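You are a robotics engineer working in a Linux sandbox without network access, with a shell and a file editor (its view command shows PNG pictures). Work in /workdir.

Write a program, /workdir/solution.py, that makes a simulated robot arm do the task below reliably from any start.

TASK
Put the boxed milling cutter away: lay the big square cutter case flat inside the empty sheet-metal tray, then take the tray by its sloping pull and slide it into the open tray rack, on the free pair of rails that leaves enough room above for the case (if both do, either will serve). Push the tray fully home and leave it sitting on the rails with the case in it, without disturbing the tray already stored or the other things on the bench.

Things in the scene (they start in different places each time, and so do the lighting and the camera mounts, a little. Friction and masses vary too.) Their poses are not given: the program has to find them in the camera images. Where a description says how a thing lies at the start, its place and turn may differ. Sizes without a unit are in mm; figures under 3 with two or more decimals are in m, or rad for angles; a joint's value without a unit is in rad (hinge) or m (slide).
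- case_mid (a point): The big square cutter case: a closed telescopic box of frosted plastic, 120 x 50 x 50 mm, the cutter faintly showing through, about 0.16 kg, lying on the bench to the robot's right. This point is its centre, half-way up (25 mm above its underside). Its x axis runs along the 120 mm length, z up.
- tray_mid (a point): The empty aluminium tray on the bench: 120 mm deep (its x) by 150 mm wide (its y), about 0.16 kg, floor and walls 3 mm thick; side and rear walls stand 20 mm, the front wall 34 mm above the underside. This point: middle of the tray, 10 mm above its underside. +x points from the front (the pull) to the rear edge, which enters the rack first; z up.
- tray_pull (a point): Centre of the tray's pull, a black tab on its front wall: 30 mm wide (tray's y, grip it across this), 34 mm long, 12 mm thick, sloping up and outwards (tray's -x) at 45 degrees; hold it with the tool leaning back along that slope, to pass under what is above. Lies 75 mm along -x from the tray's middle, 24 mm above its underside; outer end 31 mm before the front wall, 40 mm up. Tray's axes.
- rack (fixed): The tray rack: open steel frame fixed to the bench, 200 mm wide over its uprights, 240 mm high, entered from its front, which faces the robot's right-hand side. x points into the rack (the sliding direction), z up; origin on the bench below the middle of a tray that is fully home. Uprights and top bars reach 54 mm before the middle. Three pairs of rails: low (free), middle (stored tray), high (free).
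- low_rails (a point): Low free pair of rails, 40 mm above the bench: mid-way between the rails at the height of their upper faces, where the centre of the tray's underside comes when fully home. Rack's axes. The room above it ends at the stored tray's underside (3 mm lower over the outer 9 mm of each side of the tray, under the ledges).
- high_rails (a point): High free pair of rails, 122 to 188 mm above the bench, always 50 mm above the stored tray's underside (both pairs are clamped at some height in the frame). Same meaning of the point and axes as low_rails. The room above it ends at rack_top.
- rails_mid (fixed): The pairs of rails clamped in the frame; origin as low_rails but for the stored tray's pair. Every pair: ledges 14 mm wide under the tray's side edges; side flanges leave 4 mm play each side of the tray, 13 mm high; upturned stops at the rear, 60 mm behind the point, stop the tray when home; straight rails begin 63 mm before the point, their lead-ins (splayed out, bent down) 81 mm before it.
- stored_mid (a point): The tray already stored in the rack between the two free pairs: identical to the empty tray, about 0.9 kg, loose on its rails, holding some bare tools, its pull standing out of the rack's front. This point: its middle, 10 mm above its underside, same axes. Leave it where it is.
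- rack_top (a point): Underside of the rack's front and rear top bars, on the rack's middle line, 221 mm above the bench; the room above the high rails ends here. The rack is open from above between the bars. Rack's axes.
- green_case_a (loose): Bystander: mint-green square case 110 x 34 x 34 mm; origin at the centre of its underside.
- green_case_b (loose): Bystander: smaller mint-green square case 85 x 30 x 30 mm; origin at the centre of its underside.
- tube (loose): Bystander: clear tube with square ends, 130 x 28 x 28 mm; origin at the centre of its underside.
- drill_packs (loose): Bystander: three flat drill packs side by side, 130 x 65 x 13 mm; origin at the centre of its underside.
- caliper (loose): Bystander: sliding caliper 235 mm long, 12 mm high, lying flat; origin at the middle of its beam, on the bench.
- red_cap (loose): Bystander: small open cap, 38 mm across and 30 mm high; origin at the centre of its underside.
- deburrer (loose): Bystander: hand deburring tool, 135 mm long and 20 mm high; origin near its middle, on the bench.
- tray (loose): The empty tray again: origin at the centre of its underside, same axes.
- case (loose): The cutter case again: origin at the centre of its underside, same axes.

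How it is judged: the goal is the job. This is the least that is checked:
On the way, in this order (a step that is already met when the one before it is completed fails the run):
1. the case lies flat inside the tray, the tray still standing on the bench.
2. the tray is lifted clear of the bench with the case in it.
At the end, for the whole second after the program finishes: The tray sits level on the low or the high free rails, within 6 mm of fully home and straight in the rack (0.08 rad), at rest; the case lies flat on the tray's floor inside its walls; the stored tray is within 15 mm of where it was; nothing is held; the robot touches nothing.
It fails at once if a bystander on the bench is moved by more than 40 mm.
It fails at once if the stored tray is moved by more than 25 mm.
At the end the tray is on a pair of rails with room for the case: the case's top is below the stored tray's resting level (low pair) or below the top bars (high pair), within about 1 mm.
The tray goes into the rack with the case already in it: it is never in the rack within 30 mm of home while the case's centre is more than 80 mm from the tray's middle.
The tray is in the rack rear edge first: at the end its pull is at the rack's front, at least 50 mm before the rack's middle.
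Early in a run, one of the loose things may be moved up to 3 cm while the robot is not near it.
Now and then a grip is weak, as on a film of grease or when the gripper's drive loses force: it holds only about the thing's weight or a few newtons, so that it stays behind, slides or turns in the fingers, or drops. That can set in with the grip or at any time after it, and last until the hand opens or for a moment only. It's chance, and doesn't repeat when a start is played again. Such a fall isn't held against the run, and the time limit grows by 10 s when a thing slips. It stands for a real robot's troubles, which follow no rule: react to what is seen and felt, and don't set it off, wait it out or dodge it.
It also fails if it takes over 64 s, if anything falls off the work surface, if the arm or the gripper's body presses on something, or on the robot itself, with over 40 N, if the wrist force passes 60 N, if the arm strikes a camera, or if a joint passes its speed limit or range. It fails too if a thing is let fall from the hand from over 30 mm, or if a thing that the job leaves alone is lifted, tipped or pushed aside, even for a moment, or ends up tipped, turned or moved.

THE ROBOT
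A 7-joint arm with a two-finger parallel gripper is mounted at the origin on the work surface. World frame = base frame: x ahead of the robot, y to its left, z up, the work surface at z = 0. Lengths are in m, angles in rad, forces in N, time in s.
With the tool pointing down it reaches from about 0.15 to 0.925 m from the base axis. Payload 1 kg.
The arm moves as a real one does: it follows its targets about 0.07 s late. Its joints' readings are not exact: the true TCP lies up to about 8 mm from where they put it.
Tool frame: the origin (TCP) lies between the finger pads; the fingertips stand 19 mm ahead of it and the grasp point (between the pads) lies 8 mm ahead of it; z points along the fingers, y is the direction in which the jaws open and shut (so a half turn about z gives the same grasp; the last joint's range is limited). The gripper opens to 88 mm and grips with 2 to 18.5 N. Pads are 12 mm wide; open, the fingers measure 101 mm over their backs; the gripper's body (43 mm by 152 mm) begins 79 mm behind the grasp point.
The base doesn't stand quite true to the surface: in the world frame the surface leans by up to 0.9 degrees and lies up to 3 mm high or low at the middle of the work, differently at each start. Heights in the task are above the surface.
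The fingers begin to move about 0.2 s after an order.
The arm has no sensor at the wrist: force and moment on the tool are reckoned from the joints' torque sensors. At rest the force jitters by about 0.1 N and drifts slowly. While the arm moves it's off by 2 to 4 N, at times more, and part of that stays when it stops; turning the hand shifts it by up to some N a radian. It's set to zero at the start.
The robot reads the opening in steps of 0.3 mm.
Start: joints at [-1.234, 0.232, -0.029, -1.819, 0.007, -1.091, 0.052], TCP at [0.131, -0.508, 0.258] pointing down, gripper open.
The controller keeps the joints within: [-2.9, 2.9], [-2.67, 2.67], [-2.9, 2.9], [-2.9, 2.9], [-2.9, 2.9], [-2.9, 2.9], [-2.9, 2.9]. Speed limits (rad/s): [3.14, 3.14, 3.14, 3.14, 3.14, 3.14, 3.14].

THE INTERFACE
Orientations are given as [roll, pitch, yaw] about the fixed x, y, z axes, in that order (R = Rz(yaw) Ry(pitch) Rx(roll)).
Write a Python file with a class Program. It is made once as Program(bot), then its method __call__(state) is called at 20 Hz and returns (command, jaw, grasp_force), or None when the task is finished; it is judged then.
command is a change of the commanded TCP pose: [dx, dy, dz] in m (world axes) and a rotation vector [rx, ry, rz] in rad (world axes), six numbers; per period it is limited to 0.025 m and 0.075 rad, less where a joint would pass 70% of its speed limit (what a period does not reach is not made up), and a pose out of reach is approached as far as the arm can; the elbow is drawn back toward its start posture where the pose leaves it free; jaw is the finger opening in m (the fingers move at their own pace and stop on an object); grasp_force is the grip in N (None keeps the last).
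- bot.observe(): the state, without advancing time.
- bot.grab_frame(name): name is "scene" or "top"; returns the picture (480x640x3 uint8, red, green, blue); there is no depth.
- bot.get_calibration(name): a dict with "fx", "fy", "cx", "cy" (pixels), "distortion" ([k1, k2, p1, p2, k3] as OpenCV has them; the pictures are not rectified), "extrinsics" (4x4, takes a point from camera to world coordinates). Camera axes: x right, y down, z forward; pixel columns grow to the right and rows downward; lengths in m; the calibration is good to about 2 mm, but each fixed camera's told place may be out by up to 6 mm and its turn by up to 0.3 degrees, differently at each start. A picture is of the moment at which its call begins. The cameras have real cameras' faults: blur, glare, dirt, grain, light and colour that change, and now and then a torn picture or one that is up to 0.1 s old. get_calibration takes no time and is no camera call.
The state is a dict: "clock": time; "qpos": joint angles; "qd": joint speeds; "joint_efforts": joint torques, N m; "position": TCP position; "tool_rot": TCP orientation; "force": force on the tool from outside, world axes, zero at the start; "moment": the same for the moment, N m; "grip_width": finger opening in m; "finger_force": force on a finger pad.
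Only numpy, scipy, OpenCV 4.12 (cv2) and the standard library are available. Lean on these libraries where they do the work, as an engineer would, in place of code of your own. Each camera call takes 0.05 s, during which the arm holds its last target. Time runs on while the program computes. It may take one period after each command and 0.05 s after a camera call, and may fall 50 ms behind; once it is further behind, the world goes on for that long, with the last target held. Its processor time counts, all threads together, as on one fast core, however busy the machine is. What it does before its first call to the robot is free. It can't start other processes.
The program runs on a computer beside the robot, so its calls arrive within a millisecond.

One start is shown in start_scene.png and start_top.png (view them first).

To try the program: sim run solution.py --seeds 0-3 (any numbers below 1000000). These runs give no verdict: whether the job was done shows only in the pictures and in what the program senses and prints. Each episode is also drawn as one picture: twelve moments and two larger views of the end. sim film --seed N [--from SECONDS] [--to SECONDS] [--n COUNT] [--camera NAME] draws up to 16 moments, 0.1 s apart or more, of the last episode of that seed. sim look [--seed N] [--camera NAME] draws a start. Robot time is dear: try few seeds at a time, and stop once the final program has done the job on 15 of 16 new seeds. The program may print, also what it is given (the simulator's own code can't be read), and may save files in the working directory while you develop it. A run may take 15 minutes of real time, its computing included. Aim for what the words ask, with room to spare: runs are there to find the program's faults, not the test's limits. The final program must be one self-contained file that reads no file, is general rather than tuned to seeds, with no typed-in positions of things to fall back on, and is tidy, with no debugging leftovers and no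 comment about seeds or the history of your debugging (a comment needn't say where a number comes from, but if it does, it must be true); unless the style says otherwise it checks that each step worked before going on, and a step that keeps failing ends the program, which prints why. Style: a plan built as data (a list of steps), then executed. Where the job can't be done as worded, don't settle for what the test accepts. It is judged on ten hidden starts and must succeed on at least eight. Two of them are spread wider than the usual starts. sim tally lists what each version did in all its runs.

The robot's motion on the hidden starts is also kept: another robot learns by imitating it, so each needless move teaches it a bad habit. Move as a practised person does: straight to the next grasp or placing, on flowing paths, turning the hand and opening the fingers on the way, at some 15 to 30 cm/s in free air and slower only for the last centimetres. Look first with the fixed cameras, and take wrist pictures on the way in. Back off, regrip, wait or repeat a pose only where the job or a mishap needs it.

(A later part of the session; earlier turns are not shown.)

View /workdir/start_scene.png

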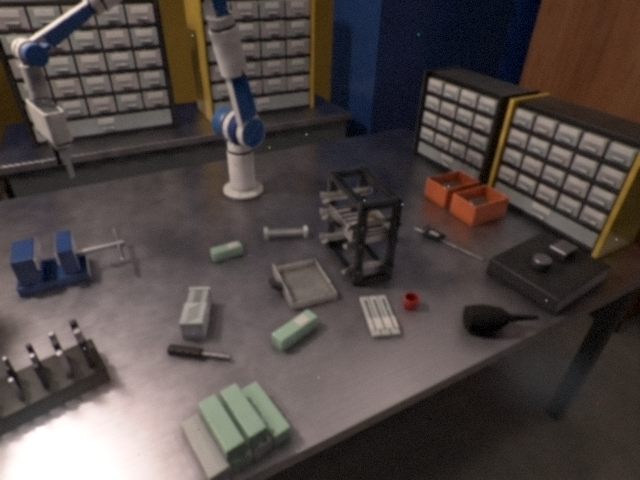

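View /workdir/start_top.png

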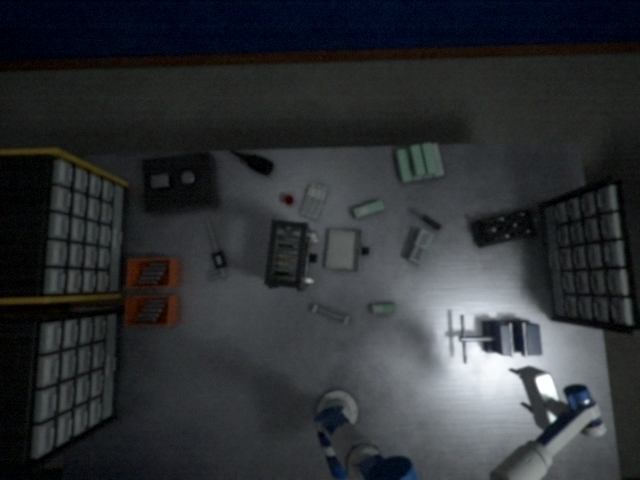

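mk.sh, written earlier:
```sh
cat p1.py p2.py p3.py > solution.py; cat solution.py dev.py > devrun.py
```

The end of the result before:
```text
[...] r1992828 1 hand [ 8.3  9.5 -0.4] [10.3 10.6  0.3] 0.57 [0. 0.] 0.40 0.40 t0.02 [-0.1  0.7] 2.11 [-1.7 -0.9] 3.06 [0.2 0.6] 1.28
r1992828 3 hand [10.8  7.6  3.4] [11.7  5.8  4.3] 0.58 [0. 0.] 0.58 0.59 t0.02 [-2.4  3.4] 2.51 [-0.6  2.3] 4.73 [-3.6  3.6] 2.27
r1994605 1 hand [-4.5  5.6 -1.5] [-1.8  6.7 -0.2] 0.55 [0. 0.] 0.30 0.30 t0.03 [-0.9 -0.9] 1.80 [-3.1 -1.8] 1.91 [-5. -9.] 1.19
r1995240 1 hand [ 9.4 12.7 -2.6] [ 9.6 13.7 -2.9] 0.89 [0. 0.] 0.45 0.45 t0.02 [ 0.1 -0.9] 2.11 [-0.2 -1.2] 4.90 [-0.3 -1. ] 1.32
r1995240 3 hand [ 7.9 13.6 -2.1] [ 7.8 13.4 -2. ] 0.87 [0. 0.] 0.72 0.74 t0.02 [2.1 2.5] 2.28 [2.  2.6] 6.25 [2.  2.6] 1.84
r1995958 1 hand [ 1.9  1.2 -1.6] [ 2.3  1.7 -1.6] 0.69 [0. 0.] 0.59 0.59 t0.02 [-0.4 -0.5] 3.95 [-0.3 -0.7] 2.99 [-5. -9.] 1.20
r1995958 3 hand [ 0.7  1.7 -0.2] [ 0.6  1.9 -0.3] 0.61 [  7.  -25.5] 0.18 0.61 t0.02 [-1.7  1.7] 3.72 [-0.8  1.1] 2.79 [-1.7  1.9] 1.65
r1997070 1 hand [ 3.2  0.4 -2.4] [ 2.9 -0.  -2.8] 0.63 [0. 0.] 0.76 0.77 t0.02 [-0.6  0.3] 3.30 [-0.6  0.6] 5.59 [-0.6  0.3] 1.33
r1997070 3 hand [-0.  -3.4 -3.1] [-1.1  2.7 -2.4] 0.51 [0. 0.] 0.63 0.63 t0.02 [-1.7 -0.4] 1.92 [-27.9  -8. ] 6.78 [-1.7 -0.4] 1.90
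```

```bash
cd /workdir && sh mk.sh; wc -l p1.py p2.py p3.py dev.py; cat p1.py
```

```bash
cd /workdir && cat p2.py dev.py; cat ends.py
```

```bash
cd /workdir && cat p3.py
```

```text
  490 p1.py
   88 p2.py
  475 p3.py
   43 dev.py
 1096 total
"""Lay the cutter case in the tray, then slide the tray into the rack.

Things are found by fitting box models to the edges in both fixed cameras. The gripper's
body is fitted the same way, which ties the arm's readings to what the cameras see.
The job itself is the list PLAN at the end of this file.
"""
from collections import Counter, namedtuple

import cv2
import numpy as np
from scipy.spatial.transform import Rotation

cv2.setNumThreads(1)
MM = 1e-3
ALONG, ACROSS, UP = np.eye(3)


# ---------------------------------------------------------------- geometry

def turn(axis, angle):
    return cv2.Rodrigues(np.asarray(axis, float) * angle)[0]


def nearest_half_turn(angle, reference):
    return reference + (angle - reference + np.pi / 2) % np.pi - np.pi / 2


class Pose:
    """A rigid placement: position p and rotation matrix R. Calling it maps points."""

    def __init__(self, p=(0, 0, 0), R=np.eye(3)):
        self.p, self.R = np.array(p, float), np.array(R, float)

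    @classmethod
    def flat(cls, x, y, z, yaw):
        return cls((x, y, z), turn(UP, yaw))

    @property
    def yaw(self):
        return np.arctan2(self.R[1, 0], self.R[0, 0])

    def __call__(self, points):
        return np.asarray(points) @ self.R.T + self.p

    def __mul__(self, other):
        return Pose(self(other.p), self.R @ other.R)

    def inv(self):
        return Pose(-self.p @ self.R, self.R.T)

    def moved(self, shift):
        return Pose(self.p + shift, self.R)


def box(x, y, z, R=np.eye(3), dark=0.0):
    """A box from its extents in mm, turned by R about its centre.

    dark says how surely it looks darker than what is around it (negative: lighter).
    """
    lo, hi = np.sort([x, y, z], axis=1).T * MM
    return (lo + hi) / 2, (hi - lo) / 2, R, dark


def both_sides(*args, **options):
    """A box and its mirror image in y."""
    centre, half, R, dark = box(*args, **options)
    mirror = np.diag([1, -1, 1])
    return [(centre, half, R, dark), (mirror @ centre, half, mirror @ R @ mirror, dark)]


class Shape:
    """A solid made of boxes, with points sampled along its creases."""

    def __init__(self, boxes, spacing=7 * MM, stretch=35 * MM):
        self.centre, self.half, self.axes, _ = (np.array(v) for v in zip(*boxes))
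        signs = np.array([(-1, -1), (-1, 1), (1, -1), (1, 1)])
        samples, count = [], 0
        for centre, half, R, dark in boxes:
            for a in np.flatnonzero(half > 4 * MM):
                others = [(a + 1) % 3, (a + 2) % 3]
                sides = R.T[others]
                n, stretches = (int(np.ceil(2 * half[a] / size)) for size in (spacing, stretch))
                t = (np.arange(n) + 0.5) / n
                for sign in signs:
                    line = centre + (sign * half[others]) @ sides + np.outer(2 * t - 1, half[a] * R[:, a])
                    solid_around = self._inside(line[:, None] + 0.2 * MM * signs @ sides).sum(1)
                    faces = sign[:, None] * sides
                    samples += [(line[i], R[:, a] * 2 * half[a] / n, count + int(t[i] * stretches), faces, dark)
                                for i in np.flatnonzero(solid_around % 2)]
                    count += stretches
        self.points, self.along, self.stretch, self.faces, self.dark = (np.array(v) for v in zip(*samples))

    def _local(self, points):
        flat = self.axes.transpose(1, 0, 2).reshape(3, -1)
        local = (points @ flat).reshape(points.shape[:-1] + self.centre.shape)
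        return local - np.einsum("bi,bij->bj", self.centre, self.axes)

    def _inside(self, points):
        return (np.abs(self._local(points)) < self.half).all(-1).any(-1)

    def hides(self, points, eye):
        """Which points have this solid between them and the eye (all in its own frame)."""
        start = self._local(points).astype(np.float32)
        ray = self._local(eye).astype(np.float32) - start + np.float32(1e-9)
        half = (self.half - 0.1 * MM).astype(np.float32)
        mid, reach = -start / ray, half / np.abs(ray)
        near, far = mid - reach, mid + reach
        enter = np.maximum(np.maximum(near[..., 0], near[..., 1]), near[..., 2])
        leave = np.minimum(np.minimum(far[..., 0], far[..., 1]), far[..., 2])
        return ((enter < leave) & (leave > 0)).any(1)


# ---------------------------------------------------------------- the things, as they look (mm)

def rails(z):
    return [*both_sides((-63, 63), (66, 82), (z - 3, z), dark=-0.1),
            *both_sides((-63, 63), (79, 82), (z, z + 14), dark=-0.1),
            *both_sides((-82, -63), (66, 80), (z - 7, z - 4), turn(ACROSS, -0.4), dark=-0.1),
            *both_sides((-82, -63), (83, 86), (z, z + 14), turn(UP, -0.4), dark=-0.1)]


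PULL_BOX = box((-92, -58), (-15, 15), (18, 30), turn(ACROSS, np.pi / 4), dark=1.0)
TRAY_BOXES = [PULL_BOX, box((-60, 60), (-75, 75), (0, 3)), box((-60, -55), (-75, 75), (3, 34)),
              box((55, 60), (-75, 75), (3, 20)), *both_sides((-55, 55), (70, 75), (3, 20))]
TRAY_SHEEN = box((-48, 48), (-63, 63), (3, 3.5))
FRAME_BOXES = [part for x in ((-54, -36), (36, 54)) for part in both_sides(x, (84, 100), (0, 236), dark=0.12)]
for level, tone in (((4, 16), 0.0), ((221, 236), 0.12)):
    FRAME_BOXES += [*both_sides((-36, 36), (84, 100), level, dark=tone),
                    box((-54, -36), (-84, 84), level, dark=tone), box((36, 54), (-84, 84), level, dark=tone)]

CASE = Shape([box((-60, 60), (-24.5, 24.5), (0, 50)), box((-52, -7), (-10, 10), (50, 50.4), dark=0.1),
              box((4, 52), (-10, 10), (50, 50.4), dark=0.1)], spacing=5 * MM)
TRAY = Shape(TRAY_BOXES + [TRAY_SHEEN])
FRAME = Shape(FRAME_BOXES + rails(40), spacing=9 * MM)
STORED = Shape(TRAY_BOXES + rails(0) + rails(50), spacing=9 * MM)
GRIPPER = Shape([box((-21.5, 21.5), (-75.5, 75.5), (-147, -77)),
                 box((-15.5, 15.5), (-69.5, 69.5), (-147.5, -147))], spacing=5 * MM)
WRIST = Shape([box((-20, 20), (-20, 20), (-260, -148))])
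FOREARM = Shape([box((-30, 30), (-52, 52), (-30, 30)), box((-24, 24), (-24, 24), (-120, -30)),
                 box((-36, 36), (-36, 36), (-450, -120))])
WRIST_TO_TCP = np.array([0, -35, 268]) * MM     # in the frame of the last link but one

PULL = np.array([-75, 0, 24]) * MM
TRAY_FLOOR = 3 * MM
CASE_HEIGHT = 50 * MM
CASE_AT_REAR = 32 * MM              # the case's centre along the tray, against its rear wall
LOW_RAILS = 40 * MM
HIGH_RAILS_OVER_STORED = 50 * MM
RACK_TOP = 221 * MM


# ---------------------------------------------------------------- fitting models to pictures

class Camera:
    """A fixed camera and the contrast-normalised gradients of its latest picture."""

    def __init__(self, name, calibration, black_weight):
        self.name, self.black_weight = name, black_weight
        self.focal = np.array([calibration["fx"], calibration["fy"]])
        self.told_centre = np.array([calibration["cx"], calibration["cy"]])
        self.centre = self.told_centre.copy()
        self.radial = np.asarray(calibration["distortion"])[[0, 1, 4]]
        T = np.asarray(calibration["extrinsics"])
        self.pose = Pose(T[:3, 3], T[:3, :3])
        self.colour = self.gradient = None

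    def project(self, points):
        local = (points - self.pose.p) @ self.pose.R
        xy = local[..., :2] / local[..., 2:]
        r2 = xy[..., :1] ** 2 + xy[..., 1:] ** 2
        k1, k2, k3 = self.radial
        return xy * (1 + r2 * (k1 + r2 * (k2 + r2 * k3))) * self.focal + self.centre

    def load(self, picture):
        self.colour = np.float32(picture)
        grey = cv2.GaussianBlur(cv2.cvtColor(self.colour, cv2.COLOR_RGB2GRAY), (0, 0), 0.7)
        gx, gy = (cv2.Sobel(grey, -1, i, 1 - i, scale=1 / 8) for i in (1, 0))
        energy = gx * gx + gy * gy
        grain = 6 * np.median(energy[::8, ::8]) + 1e-3
        scale = 1 / np.sqrt(cv2.GaussianBlur(energy, (0, 0), 4) + grain)
        self.gradient = cv2.merge([gx * scale, gy * scale])


def sample(image, pixels, how=cv2.INTER_LINEAR):
    return cv2.remap(image, pixels.astype(np.float32), None, how)


class EdgeView:
    """The evidence one camera gives for a model's edges, as a function of small pose changes.

    Every stretch of visible edge has an unknown contrast. The score is the part of the
    picture's gradient that the best contrasts explain, so it holds under any lighting;
    only the outline of a black part is expected to be darker inside.
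    """

    BLUR, NUDGE = 1.3, 1e-4

    def __init__(self, camera, place, params, others, reach=7.0):
        self.offsets = np.linspace(-reach, reach, 113)      # pixels across an edge
        bodies = place(params)
        nudged = [place(params + self.NUDGE * e) for e in np.eye(len(params))]
        eye, seen = camera.pose.p, []
        for k, (shape, pose) in enumerate(bodies):
            world = pose(shape.points)
            keep = np.arange(len(world))
            for solid, at in [*bodies[k:], *bodies[:k], *others]:
                back = at.inv()
                keep = keep[~solid.hides(back(world[keep]), back(eye))]
            faces = shape.faces[keep] @ pose.R.T
            on_outline = (faces * (eye - world[keep])[:, None]).sum(-1).prod(1) < 0
            seen.append((world[keep], shape.along[keep] @ pose.R.T, shape.stretch[keep] + 10000 * k,
                         faces.sum(1), shape.dark[keep] * on_outline,
                         np.stack([other[k][1](shape.points[keep]) for other in nudged], axis=1)))
        points, along, stretch, outward, dark, moved = map(np.concatenate, zip(*seen))

        self.pixels = pixels = camera.project(points)
        normal = (camera.project(points + along) - pixels)[:, ::-1] * (1, -1)
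        length = np.linalg.norm(normal, axis=1) + 1e-9
        normal /= length[:, None]
        member = (stretch == np.unique(stretch)[:, None]) * length
        member = member[member.sum(1) > 2].astype(np.float32)
        self.length = member.sum()
        if not self.length:
            return
        mean = member / member.sum(1, keepdims=True)
        motion = ((camera.project(moved) - pixels[:, None]) * normal[:, None]).sum(-1) / self.NUDGE
        self.slope = mean @ np.hstack([motion, normal])
        side = np.sign(((camera.project(points + outward * MM) - pixels) * normal).sum(1))
        self.polarity = camera.black_weight * mean @ (side * dark)
        p, n = (pixels - pixels.mean(0)).astype(np.float32), normal.astype(np.float32)
        across = sample(camera.gradient, pixels[:, None] + self.offsets[:, None] * n[:, None], cv2.INTER_CUBIC)
        self.profile = member @ (across[..., 0] * n[:, :1] + across[..., 1] * n[:, 1:])
        square = (p * p).sum(1)
        near = np.exp(np.maximum((2 * p @ p.T - square - square[:, None]) / (4 * self.BLUR ** 2), -30))
        overlap = member @ (near * (n @ n.T)) @ member.T / (2 * np.sqrt(np.pi) * self.BLUR)
        self.weight = np.linalg.inv(overlap + np.diag(0.3 * member.sum(1) + 2)).astype(np.float32)

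    def score(self, change):
        """Scores for rows of [parameter changes, picture shift in pixels]."""
        if not self.length:
            return np.zeros(len(change))
        first, second, count = *self.offsets[:2], len(self.offsets)
        at = np.clip((change @ self.slope.T - first) / (second - first) + 0.5, 0, count - 1)
        seen = self.profile.take(at.astype(int) + np.arange(len(self.profile)) * count)
        return ((seen @ self.weight + self.polarity) * seen).sum(1)


Fit = namedtuple("Fit", "params slide score quality")
DRAWS = np.random.default_rng(0).standard_normal((200, 12))
DRAWS = np.vstack([np.zeros(12), DRAWS, -DRAWS])


def fit(cameras, place, guess, spread, slide=(0.8, 0.01), others=(), passes=2):
    """Fit place(params) -> [(shape, pose)] to both pictures by the cross-entropy method.

    The second picture may slide against the first, to allow for the mounts' errors.
    The quality is the score per pixel of visible edge.
    """
    n = len(guess)
    prior, spread = np.r_[guess, 0, 0], np.r_[spread, slide]
    best, width = prior, spread
    masks = [np.r_[np.ones(n), i, i] for i in range(len(cameras))]
    for _ in range(passes):
        origin = np.r_[best[:n], 0, 0]
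        views = [EdgeView(camera, place, origin[:n], others) for camera in cameras]
        root = np.diag(width)
        for _ in range(7):
            trials = best + DRAWS[:, :n + 2] @ root.T
            scores = sum(view.score((trials - origin) * mask) for view, mask in zip(views, masks))
            merit = 0.15 * scores - 0.5 * (((trials - prior) / spread) ** 2).sum(1)
            elite = trials[np.argsort(-merit)[:30]]
            best = elite[:10].mean(0)
            root = np.linalg.cholesky(np.cov(elite.T) + 0.1 * root @ root.T)
        width = 0.4 * spread
    return Fit(best[:n], best[n:], scores[0], scores[0] / (sum(view.length for view in views) + 1))


def scan(cameras, place, guess, radius, count, others=()):
    """The best few distinct parameter sets on a dense grid over the first two parameters."""
    steps = np.arange(-radius, radius + 1e-6, 1.5 * MM)
    change = np.zeros((len(steps) ** 2, len(guess) + 2))
    change[:, :2] = np.stack(np.meshgrid(steps, steps), -1).reshape(-1, 2)
    score = sum(EdgeView(camera, place, np.array(guess), others, reach=20.0).score(change) for camera in cameras)
    peaks = []
    for _ in range(count):
        best = change[score.argmax()]
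        peaks.append(guess + best[:-2])
        score[np.linalg.norm(change - best, axis=1) < 8 * MM] = -np.inf
    return peaks


def best_of(fits):
    return max(fits, key=lambda f: f.score)


GRID = 4 * MM
WORK_AREA = ((0.16, 0.88), (-0.62, 0.60))


def outline_candidates(cameras, rectangles, height, yaws, count, area=WORK_AREA):
    """Places (x, y, yaw) where both cameras see level rectangles (half sizes) at that height."""
    xs, ys = (np.arange(*span, GRID) for span in area)
    grid = np.stack([*np.meshgrid(xs, ys), np.full((len(ys), len(xs)), height)], -1)
    fields = []
    for camera in cameras:
        pixels = camera.project(grid)
        g = sample(camera.gradient, pixels)
        dx, dy = ((g * d).sum(-1) for d in np.gradient(pixels, axis=(1, 0)))
        strength = np.minimum(np.linalg.norm(g, axis=-1), 1.5)
        fields.append((strength * np.exp(2j * np.arctan2(dy, dx))).astype(np.complex64))
    reach = int(np.hypot(*np.max(rectangles, axis=0)) / GRID) + 2
    maps = []
    for yaw in yaws:
        sides = np.zeros((2, 2 * reach + 1, 2 * reach + 1), np.uint8)
        for a, b in rectangles:
            corners = np.array([(a, b), (a, -b), (-a, -b), (-a, b)]) @ turn(UP, yaw)[:2, :2].T
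            corners = np.round((corners / GRID + reach) * 16).astype(int).tolist()
            for i in range(4):
                cv2.line(sides[i % 2], corners[i], corners[(i + 1) % 4], 255, 1, cv2.LINE_AA, 4)
        kernel = (sides[0].astype(np.float32) - sides[1]) / float(sides.sum())
        first, second = (cv2.filter2D((field * np.complex64(np.exp(-2j * yaw))).real, -1, kernel,
                                      borderType=cv2.BORDER_CONSTANT) for field in fields)
        maps.append(first + cv2.dilate(second, np.ones((7, 7), np.uint8)))
    top, which = np.max(maps, axis=0), np.argmax(maps, axis=0)
    found = []
    for _ in range(count):
        row, col = np.unravel_index(top.argmax(), top.shape)
        found.append((xs[col], ys[row], yaws[which[row, col]]))
        cv2.circle(top, (int(col), int(row)), 5, -1.0, -1)
    return found


def around(point, radius):
    return [(c - radius, c + radius) for c in point[:2]]


def standing(shape):
    return lambda p: [(shape, Pose.flat(*p))]


def rack_bodies(p):
    rack = Pose.flat(*p[:4])
    return [(FRAME, rack), (STORED, rack.moved(p[4] * UP))]


def arm_bodies(hand, joints):
    """The wrist and the forearm, which hide things from the cameras."""
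    link = hand.R @ turn(UP, np.pi - joints[6])
    return [(WRIST, hand), (FOREARM, Pose(hand.p - link @ WRIST_TO_TCP, link @ turn(ACROSS, joints[5])))]


Found = namedtuple("Found", "pose quality")


class Eyes:
    """Finds the things. Poses are in the cameras' frame, whose z is 0 at the rack's foot."""

    def __init__(self, bot):
        self.top = Camera("top", bot.get_calibration("top"), black_weight=14)
        self.scene = Camera("scene", bot.get_calibration("scene"), black_weight=4)
        self.cameras = [self.top, self.scene]

    def find_rack(self):
        """The rack and the stored tray's height. Also brings the two cameras into agreement."""
        scene = self.scene
        scene.centre = scene.told_centre.copy()

        def frame(p):
            return [(FRAME, Pose.flat(p[0], p[1], 0, p[2]))]

        def whole(p):
            return rack_bodies((p[0], p[1], 0, p[2], p[3]))

        starts = outline_candidates(self.cameras, [(0.054, 0.1), (0.036, 0.084)], 0.236,
                                    np.radians(np.arange(25, 156, 5)), 5)
        rough = best_of(fit(self.cameras, frame, s, (0.007, 0.007, 0.04), (3, 3), passes=1) for s in starts)
        by_top, by_scene = (best_of(fit([camera], frame, start, (0.003, 0.003, 0.03), passes=1)
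                                    for start in scan([camera], frame, rough.params, 0.036, 2)).params
                            for camera in self.cameras)
        scene.centre += scene.project(np.r_[by_scene[:2], 0.12]) - scene.project(np.r_[by_top[:2], 0.12])
        rough = fit(self.cameras, frame, by_top, (0.003, 0.003, 0.02), (1, 1), passes=1)
        scene.centre += rough.slide
        spread = (0.002, 0.002, 0.01, 0.004)
        rough = best_of(fit(self.cameras, whole, (*rough.params, h), spread, (0.7, 0.7), passes=1)
                        for h in np.arange(72, 140, 9.5) * MM)
        fine = fit(self.cameras, whole, rough.params, spread, (0.7, 0.7))
        scene.centre += fine.slide
        return Found(whole(fine.params)[0][1], fine.quality), fine.params[3]

    def align_on(self, things):
        """Bring the cameras into agreement where these (shape, pose) things stand."""
        slides = [fit(self.cameras, standing(shape), (*pose.p, pose.yaw), (0.003, 0.003, 0.003, 0.02),
                      slide=(2, 0.01)).slide for shape, pose in things]
        self.scene.centre += np.mean(slides, axis=0)

    def find_tray(self, others, area=WORK_AREA, yaws=np.radians(np.arange(0, 180, 6)), base=0.0):
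        starts = outline_candidates(self.cameras, [(0.059, 0.074)], base + 0.016, yaws, 3, area)
        rough = best_of(fit(self.cameras, standing(TRAY), (x, y, base, yaw), (0.007, 0.007, 0.005, 0.05),
                            others=others, passes=1) for x, y, yaw in starts)
        return self.refit(TRAY, Pose.flat(*rough.params), others)

    def find_case(self, others, area, base=0.0, count=8):
        starts = outline_candidates(self.cameras, [(0.06, 0.024)], base + CASE_HEIGHT,
                                    np.radians(np.arange(-90, 90, 6)), count, area)
        fits = [fit(self.cameras, standing(CASE), (x, y, base, yaw), (0.007, 0.007, 0.005, 0.06),
                    others=others, passes=1) for x, y, yaw in starts]
        rough = max(fits, key=lambda f: f.quality * (not self.is_green(Pose.flat(*f.params))))
        return self.refit(CASE, Pose.flat(*rough.params), others)

    def refit(self, shape, pose, others):
        """A standing thing's pose, given to about a centimetre."""
        spread = (0.005, 0.005, 0.004, 0.04)
        rough = best_of(fit(self.cameras, standing(shape), (*pose((dx, dy, 0)), pose.yaw), spread,
                            others=others, passes=1) for dx in (-0.006, 0.006) for dy in (-0.005, 0.005))
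        fine = fit(self.cameras, standing(shape), rough.params, spread, others=others, passes=1)
        return Found(Pose.flat(*fine.params), fine.quality)

    def track(self, shape, pose, others, cameras):
        """A standing thing that may have been pushed a few centimetres and may be partly hidden.

        The known pose is kept unless a distinctly other one explains the pictures clearly better.
        """
        def place(p):
            return [(shape, Pose.flat(p[0], p[1], pose.p[2], p[2]))]

        known = np.r_[pose.p[:2], pose.yaw]
        stayed = fit(cameras, place, known, (0.001, 0.001, 0.01), others=others, passes=1)
        moved = max((fit(cameras, place, start, (0.003, 0.003, 0.05), others=others, passes=1)
                     for start in scan(cameras, place, known, 0.036, 3, others)), key=lambda f: f.quality)
        self.dbg = (stayed.quality, moved.quality)
        if moved.quality > 1.25 * stayed.quality and np.linalg.norm((moved.params - known)[:2]) > 7 * MM:
            return Found(place(moved.params)[0][1], moved.quality)
        return Found(pose, stayed.quality)

    def find_hand(self, expected, spread, others):
        f = best_of(fit(self.cameras, lambda p: [(GRIPPER, expected.moved(p))], side * np.array(spread),
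                        spread, slide=(0.5, 0.01), others=others)
                    for side in np.array([(0, 0, 0), (0.5, 0.5, 0), (-0.5, -0.5, 0)]))
        return Found(expected.moved(f.params), f.quality)

    def fit_loaded_tray(self, tray, case_in_tray, others, spread=0.003):
        """The standing tray and the case in it together, given to a few millimetres."""
        def place(p):
            pose = tray * Pose.flat(*p[:4])
            return [(TRAY, pose), (CASE, pose * case_in_tray.moved((p[4], p[5], 0)))]

        f = fit(self.cameras, place, np.zeros(6), (spread, spread, 0.003, 0.02, 0.004, 0.004), others=others)
        return Found(place(f.params)[0][1], f.quality)

    def fit_held_tray(self, expected, case_in_tray, others):
        """The tray in the fingers, where it may have slid or swung down about the pull."""
        def place(p):
            pose = expected * Pose(PULL + (p[0], 0, p[1]), turn(ACROSS, p[2])) * Pose(-PULL)
            return [(TRAY, pose), (CASE, pose * case_in_tray.moved((p[3], 0, 0)))]

        slid_back = CASE_AT_REAR - case_in_tray.p[0]
        starts = [(0.0, 0), (0.12, 0), (0.27, 0), (0.42, slid_back), (0.62, slid_back)]
        rough = max((fit(self.cameras, place, (0, 0, swing, slide), (0.003, 0.003, 0.06, 0.006),
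                         others=others, passes=1) for swing, slide in starts), key=lambda f: f.quality)
        f = fit(self.cameras, place, rough.params, (0.002, 0.002, 0.03, 0.004), others=others, passes=1)
        trust = 1.0 if abs(f.params[2]) > 0.09 else 0.4      # small readings are partly noise
        return Found(place(trust * f.params)[0][1], f.quality)

    def fit_held_case(self, expected, others):
        """The case in the fingers, where it may have slid down or tilted."""
        def place(p):
            return [(CASE, expected * Pose((p[0] + CASE_HEIGHT) * UP, turn(ACROSS, p[1])) * Pose(-CASE_HEIGHT * UP))]

        level, *tilted = (fit(self.cameras, place, (0, tilt), (0.003, 0.03), others=others, passes=1)
                          for tilt in (0, -0.13, 0.13))
        f = best_of(tilted) if best_of(tilted).score > 1.15 * level.score else level
        return Found(place(f.params)[0][1], f.quality)

    def fit_tray_on_rails(self, home, case_in_tray, depths, others):
        """The loaded tray on the rails, trying the given distances from home."""
        def place(p):
            pose = home * Pose.flat(*p)
            return [(TRAY, pose), (CASE, pose * case_in_tray)]

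        f = max((fit(self.cameras, place, (x, 0, 0, 0), (0.006, 0.002, 0.002, 0.015), others=others, passes=1)
                 for x in depths), key=lambda f: f.quality)
        return Found(place(f.params)[0][1], f.quality)

    def is_green(self, pose):
        """Whether the top of a supposed case is greener than the bench around it."""
        camera = self.top
        lid = np.array([(x, y, 40) for x in range(-40, 41, 10) for y in (-8, 0, 8)]) * MM
        rgb = [sample(camera.colour, camera.project(pose(lid * scale))[None])[0] + 1 for scale in (1, (3, 9, 0))]
        on, off = (np.median(2 * c[:, 1] / (c[:, 0] + c[:, 2])) for c in rgb)
        return on > 1.08 * off
```

```text


# ---------------------------------------------------------------- moving

PERIOD = 0.05
FINGERTIPS = 19 * MM


def tool_pose(v):
    """The TCP's pose for (x, y, z, heading, lean): jaws level, fingers leaning towards the heading."""
    return Pose(v[:3], turn(UP, v[3]) @ turn(ACROSS, -v[4]) @ np.diag([-1.0, 1, -1]))


def limited(vector, length):
    return vector * min(1.0, length / (np.linalg.norm(vector) + 1e-12))


class Arm:
    """Moves the TCP as a sum of smooth strokes; strokes that overlap in time round the corners.

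    Targets are (x, y, z, heading, lean) in the cameras' frame.
    """

    def __init__(self, state):
        self.state = state
        self.offset = np.zeros(3)           # the cameras' frame minus the arm's readings
        self.sent = self.reading
        self.rest = np.r_[self.sent.p, self.sent.yaw % (2 * np.pi) - np.pi, 0.0]
        self.strokes = []
        self.time = 0.0
        self.jaw = state["grip_width"]

    @property
    def reading(self):
        return Pose(self.state["position"], Rotation.from_euler("xyz", self.state["tool_rot"]).as_matrix())

    @property
    def hand(self):
        return self.reading.moved(self.offset)

    @property
    def goal(self):
        return self.rest + sum(change for _, _, change in self.strokes) + np.r_[self.offset, 0, 0]

    @property
    def time_left(self):
        return max([start + duration - self.time for start, duration, _ in self.strokes], default=0.0)

    def update(self, state):
        self.time += min(state["clock"] - self.state["clock"], 2 * PERIOD)
        self.state = state

    def by(self, change, speed=0.3, accel=1.2, delay=0.0, duration=None):
        """Add a stroke, and return how long it lasts."""
        change = np.r_[change, 0, 0][:5]
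        distance, angle = np.linalg.norm(change[:3]), np.linalg.norm(change[3:])
        if duration is None:
            duration = max(1.5 * distance / speed, np.sqrt(6 * distance / accel),
                           1.5 * angle / 1.2, np.sqrt(angle), 0.2)
        self.strokes.append((self.time + delay, duration, change))
        return duration

    def to(self, target, **pace):
        return self.by(np.asarray(target) - self.goal, **pace)

    def at(self, time):
        v = self.rest.copy()
        for start, duration, change in self.strokes:
            u = np.clip((time - start) / duration, 0, 1)
            v += u * u * (3 - 2 * u) * change
        return v

    def halt(self):
        self.rest, self.strokes = self.at(self.time), []

    def nudge(self, shift):
        self.rest[:3] += shift

    def resync(self):
        """At rest in free air: make up for whatever the controller has not followed."""
        self.sent = self.reading

    def command(self):
        target = tool_pose(self.at(self.time + PERIOD))
        shift = limited(target.p - self.sent.p, 0.024)
        spin = limited(Rotation.from_matrix(target.R @ self.sent.R.T).as_rotvec(), 0.072)
        self.sent = Pose(self.sent.p + shift, turn(spin, 1.0) @ self.sent.R)
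        return np.r_[shift, spin]

import pickle,os,time
np.set_printoptions(linewidth=250,suppress=True,precision=1)
_P=Program; _ex=execute
def _wrap(name):
    f=getattr(Eyes,name)
    def g(self,*a,**k):
        self.depth=getattr(self,'depth',0)+1; r=f(self,*a,**k); self.depth-=1
        if self.depth: return r
        j=J[0]; F=r[0] if name=='find_rack' else r; P=F.pose; ex=''
        if name=='find_rack': ex='h %.0f'%(r[1]*1e3)
        if name=='track': P=a[1].inv()*P; ex='%.2f %.2f'%self.dbg
        if name=='find_hand': P=Pose(P.p-j.arm.reading.p)
        elif name in('fit_held_tray','fit_held_case','fit_loaded_tray','fit_tray_on_rails','refit'):
            P=(a[1] if name=='refit' else a[0]).inv()*P; ex='pitch %.3f'%-P.R[2,0]
            if name=='fit_held_tray': P=Pose(P(PULL)-PULL)
        print('   %.1f'%j.arm.state['clock'],name,P.p*1e3,'%.2f q%.2f'%(P.yaw,F.quality),ex); L['fits'].append((len(L['shots'])-1,name,F.pose.p,F.pose.R))
        return r
    setattr(Eyes,name,g)
for n in 'track find_rack find_tray find_case find_hand refit fit_loaded_tray fit_held_tray fit_held_case fit_tray_on_rails'.split(): _wrap(n)
_rp=Job.reach_for_pull
def rp(s):
    print('   laid',np.array(getattr(s,'dbg',0))*1e3); yield from _rp(s)
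PLAN[5]=PLAN[5]._replace(action=rp)
J=[];L=dict(log=[],shots=[],fits=[])
_look=Job.look
def look(s,frames=1):
    _look(s,frames); L['shots'].append(([np.uint8(c.colour) for c in s.eyes.cameras],s.arm.state,s.arm.offset.copy()))
Job.look=look
_lg=Job.let_go
def lg(s):
    print('   %.1f stop at'%s.arm.state['clock'],s.home.inv()((s.arm.hand*s.grip).p)*1e3,'rails %.0f'%(s.home.p[2]*1e3),'q',s.arm.state['qpos']); yield from _lg(s)
PLAN[-1]=PLAN[-1]._replace(action=lg)
class Program(_P):
    def __init__(s,bot): super().__init__(bot); J.append(s.job); s.t0=None
    def __call__(s,st):
        j=s.job; L['log'].append((st,j.arm.at(j.arm.time)))
        r=super().__call__(st)
        if r is None:
            L['cams']=[(c.focal,c.centre,c.radial,c.pose.p,c.pose.R) for c in j.eyes.cameras]; L['home']=j.home and (j.home.p,j.home.R)
            n='logs/r%d.pkl'%(time.time()*100%1e7); pickle.dump(L,open(n,'wb')); print('  ',n)
        elif 'FAULT' in globals(): r=FAULT(s,j,st,r)
        return r
import sys,glob,cv2,numpy as np,os
T=[]
for s in sys.argv[1:]:
    f=max(glob.glob(f'pics/film_*_{s}.png'),key=os.path.getmtime); a=cv2.imread(f)
    t=np.hstack([cv2.resize(a[675+140:675+320,150:330],(400,400),interpolation=cv2.INTER_CUBIC),cv2.resize(a[675+115:675+295,850:1030],(400,400),interpolation=cv2.INTER_CUBIC)])
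    cv2.putText(t,s,(5,25),0,.9,(0,255,255),2); T.append(t)
if len(T)%2: T.append(T[0]*0)
cv2.imwrite('pics/a.png',np.vstack([np.hstack(T[i:i+2]) for i in range(0,len(T),2)]))
```

```text


# ---------------------------------------------------------------- the job

GRIP_FORCE = 18.5
FIRM_GRIP = 15.0
CASE_WIDTH = 50 * MM
PULL_WIDTH = 30 * MM
CASE_GRIP_HEIGHT = 57 * MM          # TCP over the case's underside: the fingertips clear the front wall
CASE_HOVER = 48 * MM                # the case's underside over the bench when carried
CASE_PLACE = -29 * MM               # close to the front wall, where it least loads the grip on the pull
PULL_SLOPE = np.pi / 4
DOWN_THE_PULL = np.array([np.sin(PULL_SLOPE), 0, -np.cos(PULL_SLOPE)])
PULL_GRIP = PULL - 3.8 * MM * DOWN_THE_PULL     # fingertips at the front wall: the whole pull is held
PULL_STANDOFF = 43 * MM
TRAY_SAG = 0.035                    # how far the loaded tray gives in a firm grip
TRAY_HOVER = 50 * MM
RACK_CLEAR = -103 * MM              # in front of the lead-ins and of the stored tray's pull
ENTRY_HEIGHT = 7 * MM
TRAY_CORNERS = np.array([(x, y, 0) for x in (-60, 60) for y in (-75, 75)]) * MM
RIGHT_HAND_SIDE = (WORK_AREA[0], (WORK_AREA[1][0], 0.05))
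MAX_FAILURES = 3


class Mishap(Exception):
    """A step did not do what it should."""


def require(condition, complaint):
    if not condition:
        raise Mishap(complaint)


class Job:
    """The steps of the job. Each is a generator that yields once per control period."""

    def __init__(self, bot):
        self.bot = bot
        self.eyes = Eyes(bot)
        self.arm = Arm(bot.observe())
        self.start = self.arm.reading.p
        self.usual_force = self.force
        self.rack = self.home = self.tray = self.case = None
        self.scenery = []
        self.case_in_tray = None        # its pose in the tray, once it lies well there
        self.tray_on_rails = False
        self.held_width = None          # of what the fingers hold
        self.grip = None                # the held tray's pose in the hand, as last seen
        self.firm_grip = None           # the same, if it has not slipped

    # ---- waiting, feeling and looking

    @property
    def force(self):
        return self.arm.state["force"]

    def tick(self):
        yield
        if self.held_width and self.arm.state["grip_width"] < self.held_width - 6 * MM:
            self.held_width = None
            raise Mishap("it slipped out of the fingers")
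        blow = np.linalg.norm(self.force - self.usual_force)
        self.usual_force = self.usual_force + (self.force - self.usual_force) * (1.0 if blow > 25 else 0.05)
        require(blow <= 25, "the hand ran into something")

    def wait(self, seconds, stop=lambda: False):
        """Let time pass. Halts the arm and returns True as soon as stop() holds."""
        end = self.arm.time + seconds - 1e-6
        while self.arm.time < end:
            yield from self.tick()
            if stop():
                self.arm.halt()
                return True
        return False

    def finish(self, stop=lambda: False, early=0.0):
        return (yield from self.wait(self.arm.time_left - early, stop))

    def settle(self):
        yield from self.finish()
        for _ in range(6):
            before = self.arm.reading.p
            yield from self.tick()
            if np.linalg.norm(self.arm.reading.p - before) < 1.2 * MM:
                break

    def pushed(self, direction, newtons):
        """A test for the force on the tool having grown along a direction."""
        before = self.force
        return lambda: (self.force - before) @ direction > newtons

    def look(self, frames=1):
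        for camera in self.eyes.cameras:
            pictures = [self.bot.grab_frame(camera.name) for _ in range(frames)]
            camera.load(np.mean(pictures, axis=0, dtype=np.float32))
        self.arm.update(self.bot.observe())

    def obstructions(self):
        hand = self.arm.hand
        return [(GRIPPER, hand), *arm_bodies(hand, self.arm.state["qpos"])]

    def look_at_hand(self, spread):
        """Come to rest, take pictures, and learn from them where the hand really is."""
        yield from self.settle()
        self.look()
        self.arm.resync()
        hand = self.eyes.find_hand(self.arm.hand, np.array(spread) * MM, self.obstructions()[1:])
        require(hand.quality > 0.15, "the gripper can't be made out")
        self.arm.offset = hand.pose.p - self.arm.reading.p

    def close_on(self, width):
        """Wait for the closing fingers to meet a thing of this width."""
        for _ in range(24):
            yield from self.tick()
            if self.arm.state["finger_force"] > FIRM_GRIP:
                break
        require(abs(self.arm.state["grip_width"] - width) < 4 * MM, "the fingers missed it")
        self.held_width = width

    def open_to(self, width):
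        self.held_width, self.arm.jaw = None, width
        for _ in range(16):
            yield from self.tick()
            if self.arm.state["grip_width"] > width - 4 * MM:
                break

    def grip_is_weak(self):
        return self.arm.state["finger_force"] < FIRM_GRIP

    def holding(self, tray):
        """The target that puts the held tray at a level pose."""
        hand = tray * self.grip.inv()
        return np.r_[hand.p, tray.yaw, np.arctan2(hand.R[:, 2] @ tray.R[:, 0], -hand.R[2, 2])]

    def at_pull(self, standoff):
        return np.r_[self.tray(PULL_GRIP - standoff * DOWN_THE_PULL), self.tray.yaw, PULL_SLOPE]

    def over_case(self, height):
        return np.r_[self.case(height * UP), nearest_half_turn(self.case.yaw, self.tray.yaw + np.pi / 2), 0]

    # ---- the steps

    def survey(self):
        self.look(frames=2)
        rack, stored = self.eyes.find_rack()
        require(rack.quality > 0.33, "no rack in sight")
        scenery = rack_bodies((*rack.pose.p, rack.pose.yaw, stored))
        tray = self.eyes.find_tray(scenery)
        require(tray.quality > 0.42, "no tray in sight")
        case = self.eyes.find_case(scenery + [(TRAY, tray.pose)], RIGHT_HAND_SIDE)
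        require(case.quality > 0.45, "no cutter case in sight")
        self.eyes.align_on([(TRAY, tray.pose), (CASE, case.pose)])
        tray, case = self.eyes.refit(TRAY, tray.pose, scenery), self.eyes.refit(CASE, case.pose, [])
        high = stored + HIGH_RAILS_OVER_STORED
        room = {LOW_RAILS: stored - 3 * MM - LOW_RAILS, high: RACK_TOP - high}
        self.rack, self.tray, self.case, self.scenery = rack.pose, tray.pose, case.pose, scenery
        self.home = self.rack.moved(max(room, key=room.get) * UP)
        self.arm.offset[2] = self.case.p[2]
        yield

    def reach_for_case(self):
        target = self.over_case(CASE_HEIGHT + FINGERTIPS + 25 * MM)
        body = self.rack.inv()(tool_pose(target)(GRIPPER.points))
        require(not np.any((body[:, 0] > -92 * MM) & (np.abs(body[:, 1]) < 110 * MM)),
                "the case lies too near the rack for the hand")
        self.arm.jaw = 82 * MM
        self.arm.to(target)
        yield from self.look_at_hand(spread=(8, 8, 6))
        self.case = self.eyes.track(CASE, self.case, self.obstructions(), self.eyes.cameras).pose

    def grip_case(self):
        arm = self.arm
        change = self.over_case(CASE_GRIP_HEIGHT) - arm.goal
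        aside = arm.by(change * (1, 1, 0, 1, 1))
        arm.by(change[2] * UP, accel=0.8, delay=max(0.0, aside - 0.3))
        blocked = self.pushed(UP, 10)
        require(not (yield from self.finish(blocked, early=0.1)), "a finger struck something")
        arm.jaw = 0.0
        if np.linalg.norm((self.tray.p - self.case.p)[:2]) > 0.15:
            yield from self.wait(0.1)
            self.look()
            self.tray = self.eyes.track(TRAY, self.tray, self.obstructions(), self.eyes.cameras).pose
        yield from self.close_on(CASE_WIDTH)

    def carry_case(self):
        arm = self.arm
        over = self.tray((CASE_PLACE + 6 * MM, 0, CASE_HOVER + CASE_GRIP_HEIGHT))
        lift = arm.by((over[2] - arm.goal[2]) * UP, accel=0.9)
        arm.to(np.r_[over, self.tray.yaw + np.pi / 2, 0], delay=0.6 * lift)
        # From here the height and the distance from the scene camera are hard to tell apart,
        # and the arm's own reckoning of the height is the better one.
        yield from self.look_at_hand(spread=(3, 3, 0.1))

    def lay_case(self):
        arm, others = self.arm, self.obstructions()
        upright = Pose.flat(*(arm.hand.p - CASE_GRIP_HEIGHT * UP), arm.goal[3])
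        case = self.eyes.fit_held_case(upright, others).pose
        before = self.tray
        self.tray = tray = self.eyes.track(TRAY, before, others + [(CASE, case)], [self.eyes.scene]).pose
        error = tray.inv()(upright.p) - (CASE_PLACE + 6 * MM, 0, TRAY_FLOOR)
        if abs(case.R[2, 0]) > 0.07 and tray is before:
            error[1] += 7 * MM * np.sign(case.R[2, 0])      # the raised end has met a side wall
        aside = arm.by(np.r_[-error * (1, 1, 0) @ tray.R.T, tray.yaw + np.pi / 2 - arm.goal[3], 0], accel=0.8)
        drop = arm.by((20 * MM - error[2]) * UP, accel=0.6, delay=max(0.0, aside - 0.3))
        arm.by((-6 * MM * ALONG - 25 * MM * UP) @ tray.R.T, duration=0.85, delay=arm.time_left - 0.45 * drop)
        start = arm.hand.p[2]
        yield from self.wait(arm.time_left + 0.1, self.pushed(UP, 6.5))
        slid = max(0.0, upright.p[2] - case.p[2] - 2 * MM)
        self.dbg = (error[2] - (start - arm.hand.p[2]), slid)
        require(error[2] - (start - arm.hand.p[2]) < 6 * MM + slid, "the case caught on the tray's wall")
        yield from self.open_to(CASE_WIDTH + 10 * MM)
        self.case_in_tray = Pose.flat(CASE_PLACE, 0, TRAY_FLOOR, np.pi / 2)
        yield from self.wait(0.7 * arm.by(32 * MM * UP, accel=0.9))

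    def reach_for_pull(self):
        arm = self.arm
        distance = np.linalg.norm((self.at_pull(PULL_STANDOFF) - arm.goal)[:3])
        run_in = 40 * MM if distance > 25 * MM else 0.0
        swing = arm.to(self.at_pull(PULL_STANDOFF + run_in))
        if run_in:
            arm.by(self.tray.R @ DOWN_THE_PULL * run_in, duration=0.8, delay=max(0.0, swing - 0.7))
        yield from self.wait(0.5 * swing)
        arm.jaw = PULL_WIDTH + 18 * MM
        yield from self.look_at_hand(spread=(5, 5, 5))
        others = self.obstructions() + (self.scenery if self.tray_on_rails else [])
        tray = self.eyes.fit_loaded_tray(self.tray, self.case_in_tray, others, spread=5 * MM)
        require(tray.quality > 0.35, "the tray is not where it was")
        self.tray = tray.pose
        if not self.tray_on_rails:
            yield
            self.note_case(self.eyes.refit(CASE, self.tray * self.case_in_tray, others + [(TRAY, self.tray)]))
            require(self.case_in_tray, "the case does not lie well in the tray")

    def note_case(self, case):
        """Keep a sighting of the case, and judge whether it lies flat at the front of the tray."""
        self.case = case.pose
        inside = self.tray.inv() * case.pose
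        x, y, z = inside.p
        skew = nearest_half_turn(inside.yaw, np.pi / 2) - np.pi / 2
        well = (case.quality > 0.25 and abs(x - CASE_PLACE) < 13 * MM and abs(y) < 16 * MM
                and abs(z - TRAY_FLOOR) < 7 * MM and abs(skew) < 0.25)
        self.case_in_tray = Pose.flat(x, y, TRAY_FLOOR, inside.yaw) if well else None

    def grip_pull(self):
        arm = self.arm
        change = self.at_pull(0) - arm.goal
        inward = self.tray.R @ DOWN_THE_PULL * PULL_STANDOFF
        aside = arm.by(change - np.r_[inward, 0, 0], accel=0.6)
        arm.by(inward, speed=0.1, delay=max(0.0, aside - 0.3))
        blocked = self.pushed(-inward / PULL_STANDOFF, 10)
        require(not (yield from self.finish(blocked, early=0.05)), "a finger struck something")
        arm.jaw = 0.0
        yield from self.close_on(PULL_WIDTH)
        self.tray = Pose.flat(*self.tray.p, arm.goal[3])
        self.grip = tool_pose(arm.goal).inv() * self.tray

    def lift_tray(self):
        arm = self.arm
        lift = arm.by(np.r_[TRAY_HOVER * UP, 0, TRAY_SAG], accel=0.5)
        self.grip = self.firm_grip = self.grip * Pose(PULL, turn(ACROSS, TRAY_SAG)) * Pose(-PULL)
        too_near = self.rack.inv()(self.tray(TRAY_CORNERS))[:, 0].max() - RACK_CLEAR
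        if too_near > 0:
            arm.by(-min(too_near, 28 * MM) * self.rack.R[:, 0], duration=0.55 * lift)
        require(not (yield from self.finish(self.grip_is_weak)), "the grip went weak")
        self.look()
        require(self.measure_swing() < 0.17, "the tray swung down in the fingers")

    def measure_swing(self):
        """Look how the tray hangs in the fingers; returns how far it has turned since it was gripped."""
        hand = self.arm.hand
        tray = self.eyes.fit_held_tray(hand * self.firm_grip, self.case_in_tray, self.obstructions())
        self.grip = hand.inv() * tray.pose
        return self.holding(self.home)[4] - PULL_SLOPE

    def carry_tray(self):
        arm = self.arm
        entry = self.home * Pose((RACK_CLEAR - 60 * MM, 0, ENTRY_HEIGHT))
        start, end = arm.goal, self.holding(entry)
        path = [tool_pose(start + u * (end - start)) * self.grip for u in np.linspace(0, 1, 9)]
        too_near = max(self.rack.inv()(tray(TRAY_CORNERS))[:, 0].max() for tray in path) - RACK_CLEAR
        travel = arm.to(end, speed=0.28, accel=0.6)
        if too_near > 4 * MM:
            for sign, delay in ((-1, 0.0), (1, travel / 2)):
                arm.by(sign * too_near * self.rack.R[:, 0], duration=travel / 2, delay=delay)
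        yield from self.look_at_hand(spread=(4, 4, 4))
        require(self.measure_swing() < 0.25, "the tray swung down in the fingers")

    def slide_tray_in(self):
        arm, (along, across, _) = self.arm, self.rack.R.T
        left = -self.home.inv()((tool_pose(arm.goal) * self.grip).p)[0]
        if not self.tray_on_rails:
            arm.to(self.holding(self.home * Pose((-left, 0, ENTRY_HEIGHT))), accel=0.6)
        slide = arm.by((left - 8 * MM) * along, speed=0.14, accel=0.4, delay=max(0.0, arm.time_left - 0.4))
        if not self.tray_on_rails:
            arm.by(-ENTRY_HEIGHT * UP * 0.75, duration=0.2 * slide, delay=arm.time_left - 0.64 * slide)
            arm.by(-ENTRY_HEIGHT * UP * 0.25, duration=0.3 * slide, delay=arm.time_left - 0.3 * slide)
        arm.by(18 * MM * along, duration=1.0, delay=arm.time_left - 0.35)
        yield from self.wait(0.2)
        free = self.force

        def depth():
            return self.home.inv()((arm.hand * self.grip).p)[0]

        def stopped():
            load = self.force - free
            for axis, allowed in ((across, 4.0), (UP, 7.0)):
                excess = load @ axis - np.clip(load @ axis, -allowed, allowed)
                arm.nudge(axis * np.clip(0.1 * excess, -0.7, 0.7) * MM)
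            self.tray_on_rails |= depth() > -45 * MM
            return -load @ along > (8.0 if depth() > -10 * MM else 14.0)

        require((yield from self.wait(arm.time_left + 0.1, stopped)), "the tray met no stop")
        require(depth() > -8 * MM, "the tray jammed on its way in")

    def let_go(self):
        self.arm.by(-1.5 * MM * self.rack.R[:, 0])
        yield from self.open_to(PULL_WIDTH + 18 * MM)
        self.arm.by(-self.rack.R @ DOWN_THE_PULL * 60 * MM, accel=0.8)
        yield from self.settle()
        self.look()
        tray = self.eyes.fit_tray_on_rails(self.home, self.case_in_tray, (0, -0.022),
                                           self.scenery + self.obstructions())
        require(self.home.inv()(tray.pose.p)[0] > -12 * MM, "the tray came out again")

    # ---- after a mishap

    def recover(self):
        """Get the hand clear, then look where the things lie now."""
        arm = self.arm
        arm.halt()
        if self.rack is None:
            return
        if self.held_width == CASE_WIDTH:
            arm.by((self.tray.p[2] + CASE_HOVER + CASE_GRIP_HEIGHT - arm.goal[2]) * UP)
            yield from self.finish()
        elif arm.goal[4] < PULL_SLOPE / 4:
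            yield from self.find_case_again()
        else:
            if self.held_width and not self.tray_on_rails:
                yield from self.put_tray_back()
            yield from self.find_tray_again()

    def find_case_again(self):
        arm, eyes = self.arm, self.eyes
        last_held = arm.hand.p
        stayed_behind = (arm.state["grip_width"] < CASE_WIDTH - 6 * MM
                         and np.linalg.norm(last_held - self.case(CASE_GRIP_HEIGHT * UP)) < 25 * MM
                         and last_held[2] > self.case.p[2] + CASE_GRIP_HEIGHT + 5 * MM)
        arm.jaw = 82 * MM
        if stayed_behind:
            return
        lift = arm.by(max(0.0, self.tray.p[2] + 0.115 - arm.goal[2]) * UP)
        arm.by(limited(self.start - last_held, 0.15), delay=0.6 * lift)
        yield from self.settle()
        self.look(frames=2)
        others = self.obstructions() + self.scenery
        self.tray = eyes.track(TRAY, self.tray, others, eyes.cameras).pose
        self.search_for_case(last_held, others)

    def put_tray_back(self):
        """Set the tray down where it was taken from: that spot is known to be free."""
        arm, along = self.arm, self.rack.R[:, 0]
        inside = self.rack.inv()((tool_pose(arm.goal) * self.grip)(TRAY_CORNERS))[:, 0].max() - RACK_CLEAR
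        spot = self.at_pull(0)
        if np.linalg.norm((spot - arm.goal)[:2]) > 30 * MM:
            if inside > 0:
                arm.by(-inside * along, speed=0.15)
                yield from self.finish()
            lowest = (tool_pose(arm.goal) * self.grip)(TRAY_CORNERS)[:, 2].min() - self.tray.p[2]
            rise = 40 * MM - lowest
            if rise > 0:
                arm.by(rise * UP, accel=0.6)
                yield from self.finish(early=0.15)
            arm.to(np.r_[spot[:2], arm.goal[2] + min(rise, 0), spot[3], arm.goal[4]], accel=0.6)
            yield from self.finish(early=0.1)
        arm.to(spot, speed=0.1)
        yield from self.finish(self.pushed(UP, 12))

    def find_tray_again(self):
        arm, eyes = self.arm, self.eyes
        last_held = arm.hand.p - turn(UP, arm.goal[3]) @ PULL
        yield from self.open_to(PULL_WIDTH + 18 * MM)
        back = -turn(UP, arm.goal[3]) @ DOWN_THE_PULL * 50 * MM
        if not self.tray_on_rails and arm.goal[2] > self.tray.p[2] + 0.06:
            back[2] = 0.0
        arm.by(back)
        yield from self.settle()
        self.look(frames=2)
        others = self.obstructions() + self.scenery
        yaws = arm.goal[3] + np.radians(np.arange(-60, 61, 6))
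        tray = eyes.find_tray(others, around(last_held, 0.2), yaws, self.tray.p[2])
        if self.tray_on_rails:
            racked = eyes.fit_tray_on_rails(self.home, self.case_in_tray, np.arange(-72, 1, 12) * MM, others)
            self.tray_on_rails = racked.quality > 0.75 * tray.quality
            if self.tray_on_rails:
                self.tray = racked.pose
                return
        require(tray.quality > 0.4, "no tray in sight")
        self.tray = tray.pose
        yield
        self.search_for_case(self.tray.p, others)

    def search_for_case(self, near, others):
        case = self.eyes.find_case(others + [(TRAY, self.tray)], around(near, 0.17), self.tray.p[2])
        require(case.quality > 0.35, "no cutter case in sight")
        self.note_case(case)


# ---------------------------------------------------------------- the plan

Step = namedtuple("Step", "name action needed")


def case_to_fetch(job):
    return job.case_in_tray is None and job.held_width is None


def case_to_lay(job):
    return job.case_in_tray is None


def tray_on_bench(job):
    return not job.tray_on_rails


def always(job):
    return True


PLAN = [
    Step("find the rack, the tray and the case", Job.survey, lambda job: job.rack is None),
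    Step("reach for the case", Job.reach_for_case, case_to_fetch),
    Step("grip the case", Job.grip_case, case_to_fetch),
    Step("carry the case to the tray", Job.carry_case, case_to_lay),
    Step("lay the case in the tray", Job.lay_case, case_to_lay),
    Step("reach for the pull", Job.reach_for_pull, always),
    Step("grip the pull", Job.grip_pull, always),
    Step("lift the tray", Job.lift_tray, tray_on_bench),
    Step("carry the tray to the rails", Job.carry_tray, tray_on_bench),
    Step("slide the tray home", Job.slide_tray_in, always),
    Step("let go of the tray", Job.let_go, always),
]
RECOVERY = Step("look again", Job.recover, always)


def execute(job):
    """Run the plan. After a mishap, look again and go through the steps that are still needed."""
    failures = Counter()
    steps = list(PLAN)
    while steps:
        step = steps.pop(0)
        try:
            if step.needed(job):
                yield from step.action(job)
        except Mishap as mishap:
            failures[step.name] += 1
            print(f"{job.arm.state['clock']:.1f} s, {step.name}: {mishap}")
            if failures[step.name] > MAX_FAILURES:
                print(f"Giving up: '{step.name}' keeps failing.")
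                return
            steps = [RECOVERY, *PLAN]
    print("Done: the tray is home with the case in it.")


class Program:
    def __init__(self, bot):
        self.job = Job(bot)
        self.periods = execute(self.job)

    def __call__(self, state):
        arm = self.job.arm
        arm.update(state)
        for _ in self.periods:
            return arm.command(), arm.jaw, GRIP_FORCE
        return None
```

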